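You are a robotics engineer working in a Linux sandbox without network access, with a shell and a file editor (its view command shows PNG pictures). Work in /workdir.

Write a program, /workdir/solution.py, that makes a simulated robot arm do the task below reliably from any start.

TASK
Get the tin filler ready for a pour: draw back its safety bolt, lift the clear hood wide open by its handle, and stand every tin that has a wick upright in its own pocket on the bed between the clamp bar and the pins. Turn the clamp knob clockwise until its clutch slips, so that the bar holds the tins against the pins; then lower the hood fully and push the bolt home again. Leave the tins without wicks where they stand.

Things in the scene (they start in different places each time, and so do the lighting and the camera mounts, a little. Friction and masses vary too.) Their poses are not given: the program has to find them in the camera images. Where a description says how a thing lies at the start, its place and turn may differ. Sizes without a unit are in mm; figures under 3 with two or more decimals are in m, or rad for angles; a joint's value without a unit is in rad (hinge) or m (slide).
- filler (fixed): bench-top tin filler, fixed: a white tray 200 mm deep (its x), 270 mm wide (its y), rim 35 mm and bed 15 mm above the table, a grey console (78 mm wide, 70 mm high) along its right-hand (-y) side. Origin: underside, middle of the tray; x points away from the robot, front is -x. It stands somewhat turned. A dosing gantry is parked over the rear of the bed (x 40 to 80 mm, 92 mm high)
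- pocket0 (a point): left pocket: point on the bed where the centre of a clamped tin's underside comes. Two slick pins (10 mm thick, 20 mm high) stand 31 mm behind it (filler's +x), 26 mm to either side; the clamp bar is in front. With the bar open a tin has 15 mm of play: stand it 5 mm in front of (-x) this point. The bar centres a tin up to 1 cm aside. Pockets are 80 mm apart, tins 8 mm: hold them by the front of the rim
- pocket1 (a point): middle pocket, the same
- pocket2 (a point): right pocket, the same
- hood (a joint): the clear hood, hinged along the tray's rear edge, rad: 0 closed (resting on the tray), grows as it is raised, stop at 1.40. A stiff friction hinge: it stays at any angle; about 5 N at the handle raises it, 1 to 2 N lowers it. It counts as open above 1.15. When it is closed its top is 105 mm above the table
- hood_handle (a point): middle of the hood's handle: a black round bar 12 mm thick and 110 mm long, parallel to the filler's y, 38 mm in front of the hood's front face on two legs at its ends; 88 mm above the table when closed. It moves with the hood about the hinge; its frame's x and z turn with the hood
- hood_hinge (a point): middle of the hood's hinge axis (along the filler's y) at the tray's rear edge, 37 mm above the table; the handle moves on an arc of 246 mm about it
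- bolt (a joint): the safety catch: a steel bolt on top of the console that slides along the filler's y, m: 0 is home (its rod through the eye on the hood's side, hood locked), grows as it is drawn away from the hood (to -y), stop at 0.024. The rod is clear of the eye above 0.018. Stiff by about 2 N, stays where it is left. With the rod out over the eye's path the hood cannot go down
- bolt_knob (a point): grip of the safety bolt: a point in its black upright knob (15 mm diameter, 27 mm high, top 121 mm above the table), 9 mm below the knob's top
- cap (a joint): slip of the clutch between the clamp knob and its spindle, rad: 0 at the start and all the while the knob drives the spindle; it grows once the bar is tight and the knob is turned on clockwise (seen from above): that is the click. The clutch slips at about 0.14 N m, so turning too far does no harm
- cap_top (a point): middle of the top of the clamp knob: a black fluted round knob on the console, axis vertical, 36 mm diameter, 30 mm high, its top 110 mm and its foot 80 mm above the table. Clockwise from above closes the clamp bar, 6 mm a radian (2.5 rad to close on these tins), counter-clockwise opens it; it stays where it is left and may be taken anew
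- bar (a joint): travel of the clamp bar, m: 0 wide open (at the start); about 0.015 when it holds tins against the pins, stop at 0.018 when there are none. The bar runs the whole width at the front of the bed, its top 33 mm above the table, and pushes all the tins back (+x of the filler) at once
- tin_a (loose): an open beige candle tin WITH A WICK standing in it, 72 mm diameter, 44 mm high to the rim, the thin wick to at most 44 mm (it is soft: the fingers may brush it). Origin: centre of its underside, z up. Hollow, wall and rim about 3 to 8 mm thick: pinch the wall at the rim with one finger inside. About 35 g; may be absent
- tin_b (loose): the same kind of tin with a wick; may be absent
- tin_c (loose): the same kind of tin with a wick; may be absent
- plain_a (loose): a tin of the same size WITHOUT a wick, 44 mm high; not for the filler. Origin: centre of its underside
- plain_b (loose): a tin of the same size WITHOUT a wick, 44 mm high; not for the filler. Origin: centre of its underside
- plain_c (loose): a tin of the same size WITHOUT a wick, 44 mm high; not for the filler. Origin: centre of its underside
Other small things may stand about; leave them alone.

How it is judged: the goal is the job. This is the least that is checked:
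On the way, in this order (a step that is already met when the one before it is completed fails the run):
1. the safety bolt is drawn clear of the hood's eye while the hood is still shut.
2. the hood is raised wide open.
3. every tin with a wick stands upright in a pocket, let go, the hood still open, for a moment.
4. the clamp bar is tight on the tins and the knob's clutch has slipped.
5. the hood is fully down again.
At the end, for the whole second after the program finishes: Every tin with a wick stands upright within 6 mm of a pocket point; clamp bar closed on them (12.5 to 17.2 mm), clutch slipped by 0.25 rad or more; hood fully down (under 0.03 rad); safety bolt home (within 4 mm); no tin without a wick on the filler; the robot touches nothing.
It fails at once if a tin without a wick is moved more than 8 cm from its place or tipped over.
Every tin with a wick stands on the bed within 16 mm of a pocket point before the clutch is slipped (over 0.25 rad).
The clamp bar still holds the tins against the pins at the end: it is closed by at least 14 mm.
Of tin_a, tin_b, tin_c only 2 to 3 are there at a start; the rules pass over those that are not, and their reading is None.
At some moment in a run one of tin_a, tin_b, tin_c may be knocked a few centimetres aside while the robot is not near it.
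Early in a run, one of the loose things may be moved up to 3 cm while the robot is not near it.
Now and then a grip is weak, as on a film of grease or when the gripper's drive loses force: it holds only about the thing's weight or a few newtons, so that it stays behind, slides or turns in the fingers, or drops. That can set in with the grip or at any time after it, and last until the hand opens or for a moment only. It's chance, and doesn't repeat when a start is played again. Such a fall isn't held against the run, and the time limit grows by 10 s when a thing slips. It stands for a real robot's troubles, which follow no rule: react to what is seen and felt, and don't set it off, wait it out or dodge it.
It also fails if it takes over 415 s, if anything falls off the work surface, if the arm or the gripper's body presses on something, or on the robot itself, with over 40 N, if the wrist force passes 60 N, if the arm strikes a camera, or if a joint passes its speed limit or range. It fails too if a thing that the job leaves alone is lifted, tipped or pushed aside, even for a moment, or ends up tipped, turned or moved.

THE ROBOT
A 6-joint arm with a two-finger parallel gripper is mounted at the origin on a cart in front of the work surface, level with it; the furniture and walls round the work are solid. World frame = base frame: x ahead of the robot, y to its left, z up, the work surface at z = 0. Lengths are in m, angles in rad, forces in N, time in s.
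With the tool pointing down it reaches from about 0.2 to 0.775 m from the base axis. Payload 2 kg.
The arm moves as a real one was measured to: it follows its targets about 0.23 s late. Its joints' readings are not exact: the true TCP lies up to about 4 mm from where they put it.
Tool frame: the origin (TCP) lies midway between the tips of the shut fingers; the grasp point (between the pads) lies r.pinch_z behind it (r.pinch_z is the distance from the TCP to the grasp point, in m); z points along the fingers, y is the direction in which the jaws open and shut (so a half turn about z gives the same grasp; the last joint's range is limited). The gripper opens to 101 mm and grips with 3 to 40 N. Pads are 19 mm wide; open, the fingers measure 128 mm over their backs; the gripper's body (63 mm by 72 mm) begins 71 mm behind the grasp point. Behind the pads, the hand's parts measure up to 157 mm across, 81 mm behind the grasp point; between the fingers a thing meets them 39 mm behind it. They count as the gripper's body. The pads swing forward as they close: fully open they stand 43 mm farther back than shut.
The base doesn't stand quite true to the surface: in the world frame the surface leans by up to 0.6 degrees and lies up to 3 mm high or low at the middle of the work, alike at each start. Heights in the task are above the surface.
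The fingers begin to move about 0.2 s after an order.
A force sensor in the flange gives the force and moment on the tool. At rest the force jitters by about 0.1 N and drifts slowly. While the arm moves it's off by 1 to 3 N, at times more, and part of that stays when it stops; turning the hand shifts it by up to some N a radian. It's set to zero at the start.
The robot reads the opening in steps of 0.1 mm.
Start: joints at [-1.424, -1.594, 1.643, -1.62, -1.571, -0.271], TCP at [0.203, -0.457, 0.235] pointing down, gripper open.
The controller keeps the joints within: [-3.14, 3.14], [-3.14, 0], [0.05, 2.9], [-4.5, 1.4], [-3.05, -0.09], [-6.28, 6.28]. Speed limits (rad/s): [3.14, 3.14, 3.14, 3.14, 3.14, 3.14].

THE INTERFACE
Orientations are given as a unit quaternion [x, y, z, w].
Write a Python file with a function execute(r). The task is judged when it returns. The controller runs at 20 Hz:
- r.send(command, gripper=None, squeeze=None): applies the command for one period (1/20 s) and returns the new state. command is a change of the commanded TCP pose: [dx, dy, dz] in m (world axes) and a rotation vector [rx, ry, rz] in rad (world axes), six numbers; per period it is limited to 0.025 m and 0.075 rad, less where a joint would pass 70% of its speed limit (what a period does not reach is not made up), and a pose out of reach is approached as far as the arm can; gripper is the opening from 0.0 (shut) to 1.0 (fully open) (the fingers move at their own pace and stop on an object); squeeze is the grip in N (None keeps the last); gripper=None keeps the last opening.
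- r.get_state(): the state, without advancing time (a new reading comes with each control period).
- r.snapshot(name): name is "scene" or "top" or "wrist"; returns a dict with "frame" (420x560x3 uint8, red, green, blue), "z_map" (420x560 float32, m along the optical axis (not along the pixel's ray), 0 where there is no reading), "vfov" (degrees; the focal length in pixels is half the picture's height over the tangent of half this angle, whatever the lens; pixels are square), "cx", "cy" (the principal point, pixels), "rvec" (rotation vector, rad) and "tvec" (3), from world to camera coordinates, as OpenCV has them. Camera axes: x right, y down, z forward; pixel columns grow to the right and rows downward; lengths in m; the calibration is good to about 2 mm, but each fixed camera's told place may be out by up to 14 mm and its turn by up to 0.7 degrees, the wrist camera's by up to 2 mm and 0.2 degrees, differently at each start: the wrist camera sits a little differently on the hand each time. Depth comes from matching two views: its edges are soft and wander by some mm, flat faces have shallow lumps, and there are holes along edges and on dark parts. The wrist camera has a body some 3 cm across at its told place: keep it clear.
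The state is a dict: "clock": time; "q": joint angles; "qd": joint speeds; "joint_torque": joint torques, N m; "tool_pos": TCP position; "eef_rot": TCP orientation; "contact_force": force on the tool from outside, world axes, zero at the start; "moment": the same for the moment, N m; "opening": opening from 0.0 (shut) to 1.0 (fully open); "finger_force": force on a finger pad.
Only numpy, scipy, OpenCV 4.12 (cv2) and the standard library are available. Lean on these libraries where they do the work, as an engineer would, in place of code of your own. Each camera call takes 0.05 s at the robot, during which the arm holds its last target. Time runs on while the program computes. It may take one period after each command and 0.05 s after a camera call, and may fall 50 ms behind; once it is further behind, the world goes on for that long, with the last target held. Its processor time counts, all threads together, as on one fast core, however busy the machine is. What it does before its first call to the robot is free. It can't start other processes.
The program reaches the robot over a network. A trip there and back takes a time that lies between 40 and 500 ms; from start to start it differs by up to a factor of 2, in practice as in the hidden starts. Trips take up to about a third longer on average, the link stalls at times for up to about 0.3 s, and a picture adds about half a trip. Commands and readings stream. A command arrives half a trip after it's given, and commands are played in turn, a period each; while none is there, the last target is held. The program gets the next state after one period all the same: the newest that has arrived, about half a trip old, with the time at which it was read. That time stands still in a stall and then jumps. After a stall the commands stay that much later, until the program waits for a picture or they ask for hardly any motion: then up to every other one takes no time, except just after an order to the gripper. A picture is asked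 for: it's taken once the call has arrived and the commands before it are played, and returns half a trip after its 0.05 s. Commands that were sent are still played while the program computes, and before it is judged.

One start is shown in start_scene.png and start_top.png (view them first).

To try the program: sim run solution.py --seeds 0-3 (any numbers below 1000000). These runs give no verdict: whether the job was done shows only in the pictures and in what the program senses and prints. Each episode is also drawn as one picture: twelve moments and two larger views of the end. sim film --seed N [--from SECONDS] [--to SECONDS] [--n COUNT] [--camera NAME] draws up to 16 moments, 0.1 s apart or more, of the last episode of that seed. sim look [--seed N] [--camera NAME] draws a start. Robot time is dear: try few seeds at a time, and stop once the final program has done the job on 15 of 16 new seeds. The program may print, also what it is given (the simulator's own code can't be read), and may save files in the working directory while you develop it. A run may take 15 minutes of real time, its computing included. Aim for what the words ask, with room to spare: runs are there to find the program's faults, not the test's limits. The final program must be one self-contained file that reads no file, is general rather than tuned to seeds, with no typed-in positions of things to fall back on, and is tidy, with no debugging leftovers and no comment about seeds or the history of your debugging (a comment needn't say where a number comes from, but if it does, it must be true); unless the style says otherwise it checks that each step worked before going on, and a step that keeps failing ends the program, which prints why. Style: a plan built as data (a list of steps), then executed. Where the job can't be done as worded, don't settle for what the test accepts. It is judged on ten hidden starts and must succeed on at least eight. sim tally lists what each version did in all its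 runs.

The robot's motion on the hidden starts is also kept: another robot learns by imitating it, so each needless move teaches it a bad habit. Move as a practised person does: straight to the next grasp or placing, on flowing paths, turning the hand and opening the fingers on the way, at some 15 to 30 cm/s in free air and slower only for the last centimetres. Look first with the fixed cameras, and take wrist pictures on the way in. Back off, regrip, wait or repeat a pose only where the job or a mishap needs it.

View /workdir/start_scene.png

View /workdir/start_top.png

```bash
cd /workdir; ls -la; sim --help; sim run --help; sim look --help; sim film --help; nproc; python3 -V
```

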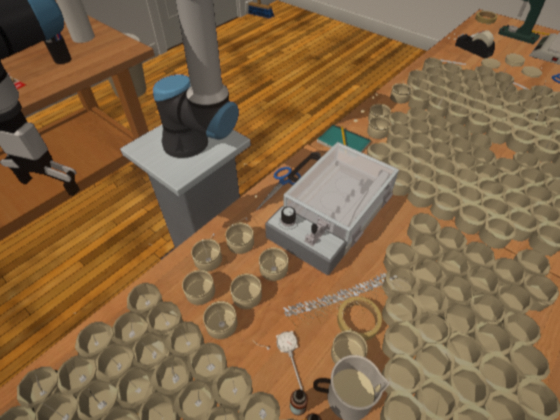

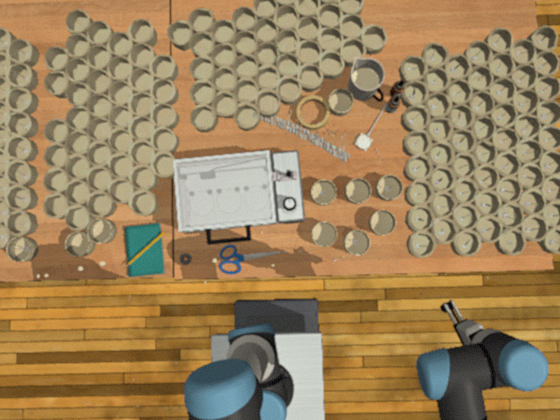

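```text
total 768
drwxr-xr-x  3 agent agent   4096 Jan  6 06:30 .
drwxr-xr-x 23 root  root    4096 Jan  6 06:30 ..
drwxr-xr-x  2 agent agent   4096 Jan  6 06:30 pics
-rw-r--r--  1 agent agent 348993 Jan  1  1970 start_scene.png
-rw-r--r--  1 agent agent 420607 Jan  1  1970 start_top.png
usage: sim [-h] {run,look,film,tally} ...

positional arguments:
  {run,look,film,tally}

options:
  -h, --help            show this help message and exit
usage: sim run [-h] [--seeds SEEDS] [--film] program

positional arguments:
  program

options:
  -h, --help     show this help message and exit
  --seeds SEEDS
  --film
usage: sim look [-h] [--seed SEED] [--camera CAMERA]

options:
  -h, --help       show this help message and exit
  --seed SEED
  --camera CAMERA
usage: sim film [-h] [--seed SEED] [--from START] [--to STOP] [--n N]
                [--camera CAMERA]

options:
  -h, --help       show this help message and exit
  --seed SEED
  --from START
  --to STOP
  --n N
  --camera CAMERA
4
Python 3.13.15
```

```bash
cd /workdir; for s in 1 2 3; do sim look --seed $s --camera top; done; sim look --seed 1 --camera wrist; sim look --seed 1; ls pics; sim tally
cat > grab.py <<'E'
import numpy as np, pickle, time, os
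def execute(r):
    d={n:r.snapshot(n) for n in ("top","scene","wrist")}
    d['state']=r.get_state()
    print(r.pinch_z, d['state'], [a for a in dir(r) if not a.startswith('_')])
    for n in ("top","scene","wrist"):
        print(n,{k:v for k,v in d[n].items() if k not in('frame','z_map')})
    os.makedirs('data',exist_ok=True)
    pickle.dump(d,open('data/g_%d.pkl'%(time.time()*1000),'wb'))
E
sim run grab.py --seeds 0-1; ls . data
```

```text
picture: /workdir/pics/look_1.png
picture: /workdir/pics/look_2.png
picture: /workdir/pics/look_3.png
picture: /workdir/pics/look_4.png
picture: /workdir/pics/look_5.png
look_1.png
look_2.png
look_3.png
look_4.png
look_5.png
no runs yet
seed 0: ran (2.21 s)
  peaks (forces smoothed over 0.04 s; joint_speed as a share of its limit): {'wrist_N': 0.03, 'joint_speed': 0.0}
  printed:
    0.015 {'clock': 0.8, 'q': array([-1.424292, -1.5939  ,  1.6434  , -1.6203  , -1.5708  , -0.271296]), 'qd': array([-0.00035597,  0.0007832 , -0.00059294,  0.00097777,  0.00047154,
            0.00031118]), 'joint_torque': array([  0.14580403, -21.43709337, -22.4943616 ,  -2.33956895,
            -0.03507944,  -0.05163977]), 'tool_pos': array([ 0.20288268, -0.45698136,  0.23499387]), 'eef_rot': array([ 8.38376697e-01, -5.45091290e-01, -1.61958578e-07,  2.59229383e-06]), 'contact_force': array([-0.21497319,  0.12439427,  0.41903055]), 'moment': array([-0.00112557,  0.00241365,  0.00606654]), 'finger_force': 0.0, 'opening': 1.0003174603174603} ['Unreachable', 'get_state', 'pinch_z', 'send', 'snapshot']
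    top {'vfov': 47.24647724567046, 'cx': 283.91469970947446, 'cy': 209.9779391048811, 'rvec': array([ 2.18686622, -2.19299754,  0.08047489]), 'tvec': array([-0.05865706,  0.53685202,  1.37282745])}
    scene {'vfov': 57.39407371089981, 'cx': 278.588722902744, 'cy': 211.04820489212514, 'rvec': array([ 2.30213095,  0.81723422, -0.33939019]), 'tvec': array([-0.32484102, -0.21414591,  1.2999951 ])}
    wrist {'vfov': 54.92764924798242, 'cx': 280.02076745455145, 'cy': 213.5049381505936, 'rvec': array([-0.62089838,  2.9302033 ,  0.60975786]), 'tvec': array([-0.02503572,  0.37857937,  0.61066301])}
seed 1: ran (2.27 s)
  peaks (forces smoothed over 0.04 s; joint_speed as a share of its limit): {'wrist_N': 0.03, 'joint_speed': 0.0}
  printed:
    0.015 {'clock': 0.8417, 'q': array([-1.424292, -1.5939  ,  1.6434  , -1.6203  , -1.5708  , -0.271296]), 'qd': array([-0.00085048,  0.00174417,  0.00093253,  0.00011584, -0.00057828,
            0.000413  ]), 'joint_torque': array([ 1.68110503e-01, -2.13720996e+01, -2.25103317e+01, -2.34878356e+00,
            3.80728528e-03,  8.35690941e-03]), 'tool_pos': array([ 0.20288268, -0.45698136,  0.23499387]), 'eef_rot': array([ 8.38376697e-01, -5.45091290e-01, -1.61958578e-07,  2.59229383e-06]), 'contact_force': array([ 0.20935144, -0.01790222,  0.25439054]), 'moment': array([0.01363683, 0.00305798, 0.00383772]), 'finger_force': 0.0, 'opening': 1.0003174603174603} ['Unreachable', 'get_state', 'pinch_z', 'send', 'snapshot']
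    top {'vfov': 47.24647724567046, 'cx': 283.91469970947446, 'cy': 209.9779391048811, 'rvec': array([ 2.18126296, -2.222859  ,  0.05444017]), 'tvec': array([-0.05870406,  0.49432848,  1.37487838])}
    scene {'vfov': 57.39407371089981, 'cx': 278.588722902744, 'cy': 211.04820489212514, 'rvec': array([ 2.32057906,  0.81878891, -0.30099336]), 'tvec': array([-0.38307833, -0.24589703,  1.28017877])}
    wrist {'vfov': 54.92764924798242, 'cx': 280.02076745455145, 'cy': 213.5049381505936, 'rvec': array([-0.62089821,  2.93020334,  0.60975804]), 'tvec': array([-0.02503657,  0.37857931,  0.61066256])}
2 run
.:
data
grab.py
pics
start_scene.png
start_top.png

data:
g_1799217201239.pkl
g_1799217204034.pkl
```

```bash
cd /workdir; python3 -c "
import cv2,numpy as np,pickle,glob
ims=[cv2.imread(f'pics/look_{i}.png') for i in (1,2,3,4)]
print([i.shape for i in ims])
cv2.imwrite('a.png',np.vstack([np.hstack(ims[:2]),np.hstack(ims[2:])]))
d=pickle.load(open(sorted(glob.glob('data/g_*'))[0],'rb'))
out=[]
for n,(x0,y0) in (('top',(160,120)),('scene',(170,140))):
  s=d[n];R=cv2.Rodrigues(s['rvec'])[0];f=210/np.tan(np.radians(s['vfov']/2))
  v,u=np.mgrid[:420,:560];z=s['z_map']
  P=(np.dstack([(u-s['cx'])/f*z,(v-s['cy'])/f*z,z])-s['tvec'])@R
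  print(-R.T@s['tvec'])
  h=cv2.applyColorMap(np.clip((P[...,2]+.02)/.15*255,0,255).astype('uint8'),cv2.COLORMAP_TURBO);h[z==0]=0
  out.append(np.hstack([cv2.resize(a[y0:y0+200,x0:x0+260],None,fx=3.5,fy=3.5,interpolation=cv2.INTER_CUBIC) for a in (s['frame'][...,::-1],h)]))
cv2.imwrite('b.png',np.vstack(out))
"; python3 -c "import matplotlib; print(1)"
```

View /workdir/a.png

View /workdir/b.png

```text
[(420, 560, 3), (420, 560, 3), (420, 560, 3), (420, 560, 3)]
[ 0.43271772 -0.0594651   1.39546288]
[ 0.93609394 -0.5507187   0.81640009]
Traceback (most recent call last):
  File "<string>", line 1, in <module>
    import matplotlib; print(1)
    ^^^^^^^^^^^^^^^^^
ModuleNotFoundError: No module named 'matplotlib'
```

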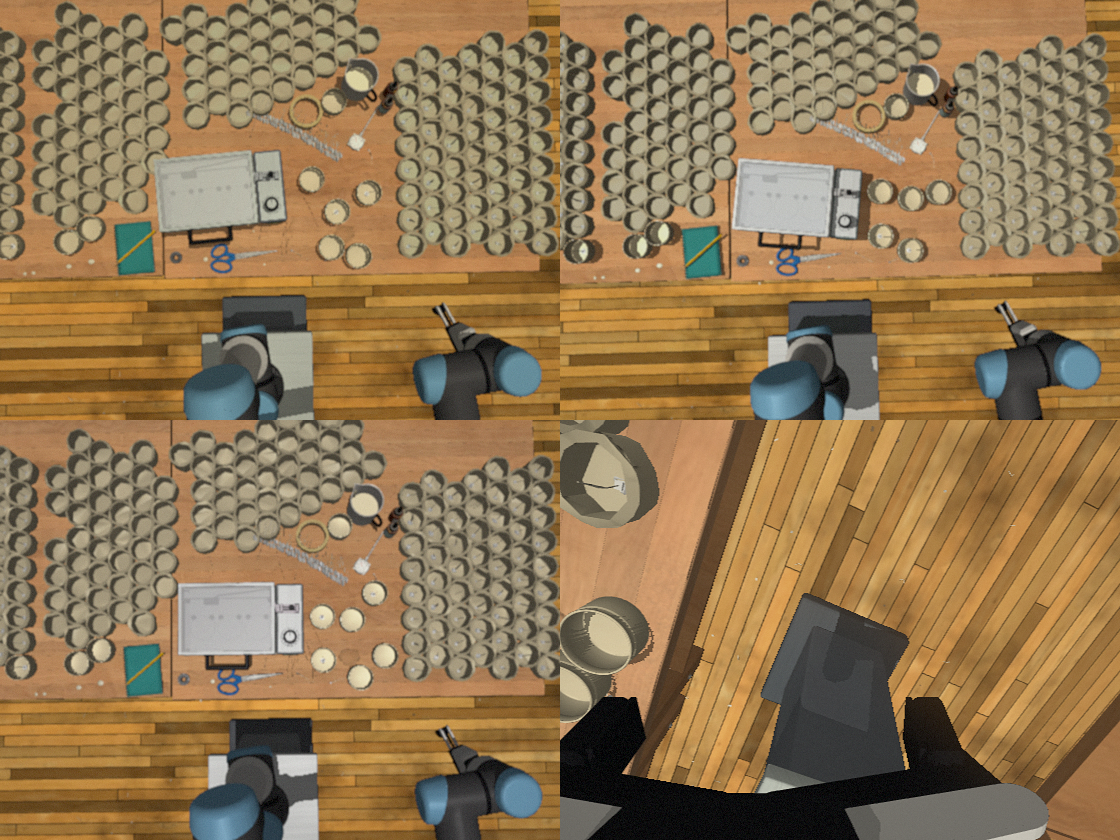

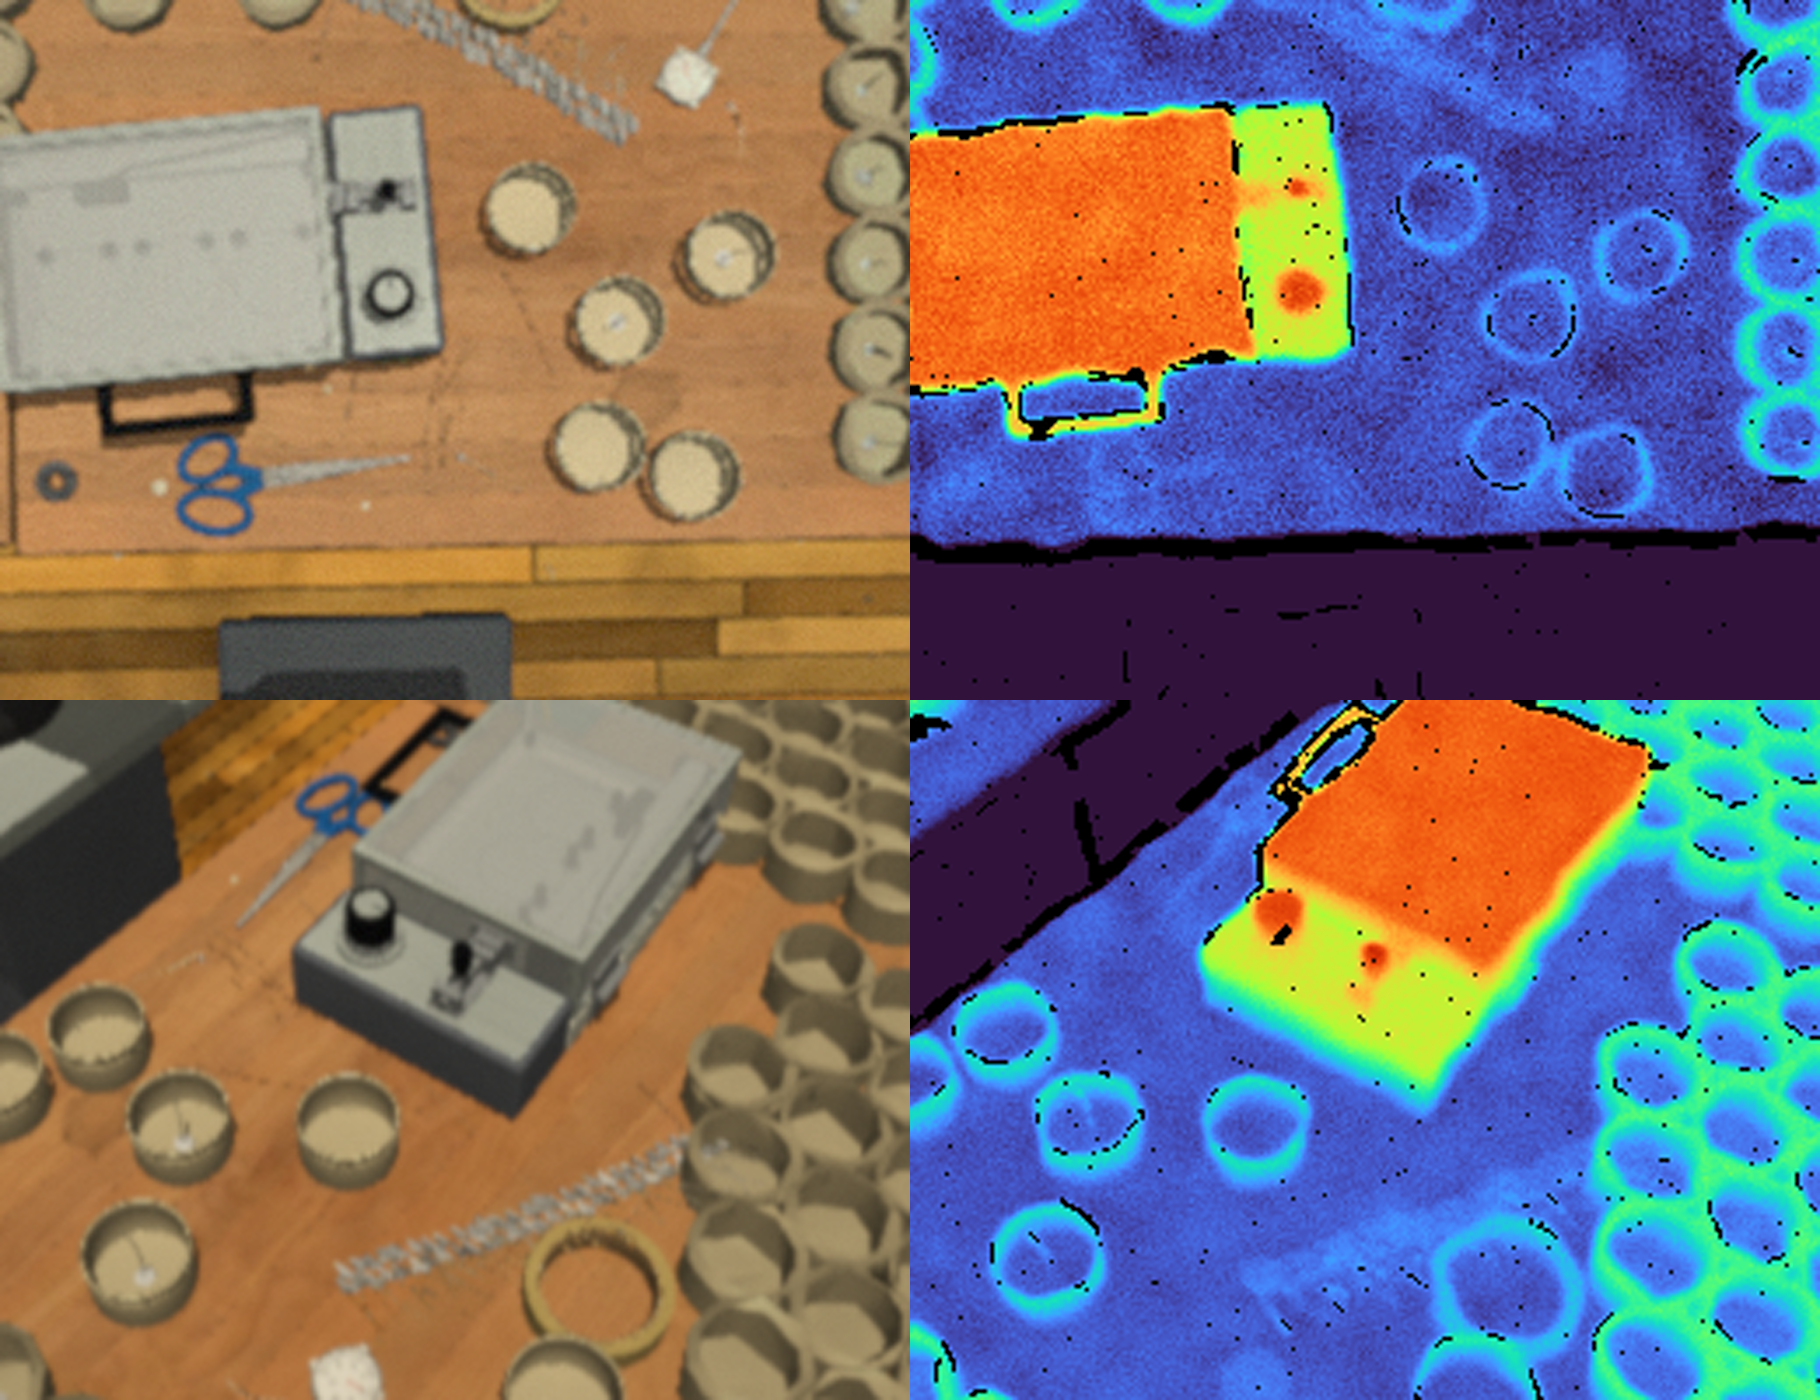

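```bash
cd /workdir; cat > kin.py <<'E'
import numpy as np
from scipy.spatial.transform import Rotation as Ro
d=[.1625,0,0,.1333,.0997,.0996];a=[0,-.425,-.3922,0,0,0];al=[np.pi/2,0,0,np.pi/2,-np.pi/2,0]
def frames(q):
    T=np.diag([-1.,-1,1,1]);o=[]
    for i in range(6):
        c,s=np.cos(q[i]),np.sin(q[i]);ca,sa=np.cos(al[i]),np.sin(al[i])
        T=T@np.array([[c,-s*ca,s*sa,a[i]*c],[s,c*ca,-c*sa,a[i]*s],[0,sa,ca,d[i]],[0,0,0,1]]);o.append(T)
    return o
E
python3 -c "
import cv2,numpy as np,pickle,glob
from kin import *
np.set_printoptions(precision=4,suppress=True)
for f in sorted(glob.glob('data/g_*')):
  d=pickle.load(open(f,'rb'));s=d['wrist'];st=d['state']
  R=cv2.Rodrigues(s['rvec'])[0];c=-R.T@s['tvec'];Rt=Ro.from_quat(st['eef_rot']).as_matrix()
  print(Rt.T@(c-st['tool_pos']));print(Rt.T@R.T)
  T=frames(st['q'])[-1];print(T[:3,:3].T@(st['tool_pos']-T[:3,3]),T[:3,:3].T@Rt)
  s=d['top'];R=cv2.Rodrigues(s['rvec'])[0];f=210/np.tan(np.radians(s['vfov']/2))
  v,u=np.mgrid[:420,:560];z=s['z_map']
  P=(np.dstack([(u-s['cx'])/f*z,(v-s['cy'])/f*z,z])-s['tvec'])@R
  print([P[v,u] for u,v in((271,204),(270,175),(210,190),(211,241),(356,256),(289,204),(388,187),(420,215),(340,101))])
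"
```

```text
[ 0.0908  0.025  -0.1739]
[[-0.0001 -0.917  -0.399 ]
 [ 1.     -0.0002  0.0003]
 [-0.0004 -0.399   0.917 ]]
[-0.0006 -0.0003  0.2334] [[ 0.  1.  0.]
 [-1.  0. -0.]
 [-0. -0.  1.]]
[array([ 0.5059, -0.033 ,  0.1034]), array([ 0.5851, -0.0315,  0.0977]), array([0.5477, 0.1323, 0.093 ]), array([0.409 , 0.1338, 0.0761]), array([ 0.3557, -0.2759, -0.0088]), array([ 0.5114, -0.0834, -0.0111]), array([ 0.5559, -0.3753, -0.0099]), array([ 0.4706, -0.4542,  0.034 ]), array([ 0.8124, -0.2396, -0.0044])]
[ 0.0908  0.025  -0.1739]
[[-0.0001 -0.917  -0.399 ]
 [ 1.     -0.0002  0.0003]
 [-0.0004 -0.399   0.917 ]]
[-0.0006 -0.0003  0.2334] [[ 0.  1.  0.]
 [-1.  0. -0.]
 [-0. -0.  1.]]
[array([ 0.5468, -0.0247,  0.1106]), array([ 0.6267, -0.0219,  0.104 ]), array([0.5851, 0.1403, 0.112 ]), array([0.4475, 0.1471, 0.04  ]), array([ 0.4036, -0.2657,  0.0296]), array([ 0.5493, -0.074 ,  0.0774]), array([ 0.6035, -0.3644,  0.0134]), array([ 0.5202, -0.4504,  0.0333]), array([ 0.8564, -0.2257,  0.0232])]
```

```bash
cd /workdir; cat > ex1.py <<'E'
import numpy as np, pickle, time, os, cv2
from scipy.spatial.transform import Rotation as Ro
def cloud(s):
    R=cv2.Rodrigues(s['rvec'])[0];f=210/np.tan(np.radians(s['vfov']/2))
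    v,u=np.mgrid[:420,:560];z=s['z_map']
    return (np.dstack([(u-s['cx'])/f*z,(v-s['cy'])/f*z,z])-s['tvec'])@R
def down(y): return Ro.from_euler('z',y)*Ro.from_euler('x',np.pi)
def execute(r):
    d={n:r.snapshot(n) for n in ("top","scene")}
    P=cloud(d['top']);m=((P[...,2]>.082)&(P[...,2]<.135)&(P[...,0]>.3)).astype('uint8')
    m=cv2.morphologyEx(cv2.medianBlur(m,5),cv2.MORPH_OPEN,np.ones((35,35)))
    (x,y),(w,h),a=cv2.minAreaRect(P[m>0][:,:2].astype('float32'));print(x,y,w,h,a)
    s=r.get_state();cur=[s['tool_pos'].copy(),Ro.from_quat(s['eef_rot'])];log=[]
    def go(p,yaw,g=None):
        p=np.array(p);dp=p-cur[0];dr=(down(yaw)*cur[1].inv()).as_rotvec()
        n=int(max(np.linalg.norm(dp)/.18,np.linalg.norm(dr)/.8,.4)*20);u=(1-np.cos(np.linspace(0,np.pi,n+1)))/2
        for i,k in enumerate(np.diff(u)): log.append((cur[0]+dp*u[i+1],r.send(np.r_[dp*k,dr*k],g)))
        cur[:]=p,down(yaw)
    d['w']=[]
    for p in ([x-.06,y-.36,.2],[x+.025,y-.175,.16],[x-.14,y,.15]):
        go(p,-np.pi/2,.33)
        d['w'].append(r.snapshot('wrist'))
        for i in range(6): log.append((cur[0],r.send(np.zeros(6))))
        d['w'].append(r.snapshot('wrist'))
    d['log']=log
    pickle.dump(d,open('data/e_%d.pkl'%(time.time()*1000),'wb'))
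E
sim run ex1.py --seeds 0-5; cat > vw.py <<'E'
import cv2,numpy as np,pickle,glob
from ex1 import cloud
np.set_printoptions(precision=4,suppress=True,linewidth=170)
def hm(s,top=.15):
    h=cv2.applyColorMap(np.clip((cloud(s)[...,2]+.02)/top*255,0,255).astype('uint8'),cv2.COLORMAP_TURBO);h[s['z_map']==0]=0;return h
def load(p): return [pickle.load(open(f,'rb')) for f in sorted(glob.glob(p))]
E
python3 -c "
from vw import *
d=load('data/e_*')[0]
cv2.imwrite('a.png',np.vstack([np.hstack([d['w'][i]['frame'][...,::-1],d['w'][i+1]['frame'][...,::-1],hm(d['w'][i+1])]) for i in (0,2,4)]))
for c,s in d['log'][:70:2]: print(round(s['clock'],2),c,s['tool_pos'],s['contact_force'],round(s['opening'],3))
"
```

View /workdir/a.png

```text
seed 0: ran (9.12 s)
  peaks (forces smoothed over 0.04 s; joint_speed as a share of its limit): {'wrist_N': 0.71, 'joint_speed': 0.27}
  printed:
    0.5654348134994507 0.0820220410823822 0.29781875014305115 0.207296684384346 82.3392562866211
seed 1: ran (9.27 s)
  peaks (forces smoothed over 0.04 s; joint_speed as a share of its limit): {'wrist_N': 0.67, 'joint_speed': 0.29}
  printed:
    0.5401983857154846 0.10895460098981857 0.34086093306541443 0.20852579176425934 88.9118423461914
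seed 2: ran (9.02 s)
  peaks (forces smoothed over 0.04 s; joint_speed as a share of its limit): {'wrist_N': 0.7, 'joint_speed': 0.29}
  printed:
    0.5520405173301697 0.07598216086626053 0.32072770595550537 0.2157939225435257 83.26866149902344
seed 3: ran (9.06 s)
  peaks (forces smoothed over 0.04 s; joint_speed as a share of its limit): {'wrist_N': 0.71, 'joint_speed': 0.29}
  printed:
    0.5402197241783142 0.07106287777423859 0.28690609335899353 0.1944442093372345 88.95356750488281
seed 4: ran (10.34 s)
  peaks (forces smoothed over 0.04 s; joint_speed as a share of its limit): {'wrist_N': 0.66, 'joint_speed': 0.28}
  printed:
    0.556200385093689 0.08297804743051529 0.32335418462753296 0.1931980401277542 81.4084243774414
seed 5: ran (9.33 s)
  peaks (forces smoothed over 0.04 s; joint_speed as a share of its limit): {'wrist_N': 0.93, 'joint_speed': 0.28}
  printed:
    0.5491560101509094 0.08856696635484695 0.3401569724082947 0.22456590831279755 81.7160415649414
seed 0 drawn, picture: /workdir/pics/film_8_0.png
seed 1 drawn, picture: /workdir/pics/film_8_1.png
seed 2 drawn, picture: /workdir/pics/film_8_2.png
seed 3 drawn, picture: /workdir/pics/film_8_3.png
seed 4 drawn, picture: /workdir/pics/film_8_4.png
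seed 5 drawn, picture: /workdir/pics/film_8_5.png
6 run
0.57 [ 0.2034 -0.4567  0.2349] [ 0.2029 -0.457   0.235 ] [-0.0731 -0.3452 -0.0892] 1.0
0.68 [ 0.2073 -0.4544  0.2345] [ 0.2029 -0.457   0.235 ] [-0.0411 -0.1768  0.1982] 1.0
0.77 [ 0.215  -0.4498  0.2336] [ 0.2029 -0.457   0.235 ] [-0.2457 -0.1091  0.0532] 1.0
0.89 [ 0.2263 -0.4431  0.2323] [ 0.2036 -0.4566  0.2349] [-0.1914 -0.8135  0.2453] 0.996
0.99 [ 0.2409 -0.4345  0.2306] [ 0.2061 -0.4551  0.2346] [-0.388   0.1247 -0.2517] 0.931
1.07 [ 0.2585 -0.4241  0.2286] [ 0.2103 -0.4527  0.2341] [-0.9423  0.4102  0.1687] 0.851
1.16 [ 0.2785 -0.4122  0.2262] [ 0.2168 -0.4489  0.2334] [-0.2976 -0.3087 -0.101 ] 0.748
1.26 [ 0.3005 -0.3992  0.2237] [ 0.2276 -0.4426  0.2321] [-1.0675 -0.2534  0.0064] 0.597
1.36 [ 0.3239 -0.3854  0.221 ] [ 0.2417 -0.4345  0.2305] [-0.5601  1.7521 -1.3563] 0.424
1.46 [ 0.3481 -0.3711  0.2182] [ 0.2587 -0.4247  0.2286] [-0.2149 -0.7036 -1.0771] 0.33
1.59 [ 0.3724 -0.3567  0.2154] [ 0.285  -0.4094  0.2256] [-0.5434  0.9286  0.7717] 0.33
1.68 [ 0.3962 -0.3426  0.2126] [ 0.3037 -0.3985  0.2234] [-0.2785 -0.3413 -0.4207] 0.33
1.77 [ 0.419  -0.3291  0.21  ] [ 0.3226 -0.3874  0.2212] [-0.3508  1.2028 -0.5649] 0.33
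1.88 [ 0.4401 -0.3166  0.2076] [ 0.3448 -0.3744  0.2187] [ 0.947  -0.6085  0.0974] 0.33
1.99 [ 0.459  -0.3055  0.2054] [ 0.3719 -0.3585  0.2156] [1.1418 0.3195 0.203 ] 0.33
2.06 [ 0.4751 -0.2959  0.2035] [ 0.3874 -0.3494  0.2138] [ 1.2832 -0.2892  0.1828] 0.33
2.16 [ 0.4881 -0.2882  0.202 ] [ 0.4099 -0.336   0.2113] [ 0.0763 -0.1576 -0.8079] 0.33
2.27 [ 0.4976 -0.2826  0.2009] [ 0.4344 -0.3213  0.2084] [2.5036 0.4382 0.6192] 0.33
2.38 [ 0.5035 -0.2791  0.2002] [ 0.4533 -0.31    0.2062] [ 0.3598 -1.0088 -0.0826] 0.33
2.45 [ 0.5054 -0.278   0.2   ] [ 0.4657 -0.3024  0.2048] [ 1.4585  0.582  -0.5927] 0.33
2.95 [ 0.5054 -0.278   0.2   ] [ 0.504  -0.2789  0.2002] [ 2.0646 -0.6349  0.0917] 0.33
3.04 [ 0.5054 -0.278   0.2   ] [ 0.5048 -0.2784  0.2001] [ 1.6891 -0.6319  0.0421] 0.33
3.13 [ 0.5054 -0.278   0.2   ] [ 0.5051 -0.2782  0.2   ] [ 1.7656 -0.6514 -0.4958] 0.33
3.54 [ 0.507  -0.2745  0.1993] [ 0.5054 -0.278   0.2   ] [ 1.8306 -0.9423 -0.1483] 0.33
3.62 [ 0.5116 -0.2645  0.1971] [ 0.5054 -0.278   0.2   ] [ 1.7169 -0.7343 -0.0758] 0.33
3.75 [ 0.5189 -0.2486  0.1937] [ 0.5056 -0.2777  0.1999] [ 1.7681 -0.9987 -0.4965] 0.33
3.85 [ 0.5284 -0.228   0.1892] [ 0.5067 -0.2754  0.1994] [ 1.864  -1.6334  0.2497] 0.33
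3.94 [ 0.5393 -0.2043  0.1841] [ 0.5094 -0.2696  0.1982] [ 0.9137 -0.8579 -1.003 ] 0.33
4.04 [ 0.5508 -0.1792  0.1786] [ 0.5146 -0.2586  0.1957] [ 1.4948 -1.4667  0.8491] 0.33
4.14 [ 0.5622 -0.1545  0.1733] [ 0.5217 -0.2435  0.1925] [ 1.8459 -2.6905 -0.7589] 0.33
4.24 [ 0.5724 -0.1321  0.1685] [ 0.5297 -0.2264  0.1888] [ 1.9006 -2.2661  1.0463] 0.33
4.34 [ 0.5809 -0.1137  0.1645] [ 0.5393 -0.2062  0.1844] [ 0.9116 -1.9864 -0.924 ] 0.33
4.44 [ 0.5869 -0.1006  0.1617] [ 0.5498 -0.1836  0.1795] [ 1.8225 -1.4561 -0.1076] 0.33
4.55 [ 0.59   -0.0938  0.1602] [ 0.5613 -0.1588  0.1741] [ 3.1833  0.7781 -1.2148] 0.33
4.94 [ 0.5904 -0.093   0.16  ] [ 0.5875 -0.0999  0.1615] [ 2.595  -0.271   0.4333] 0.33
```

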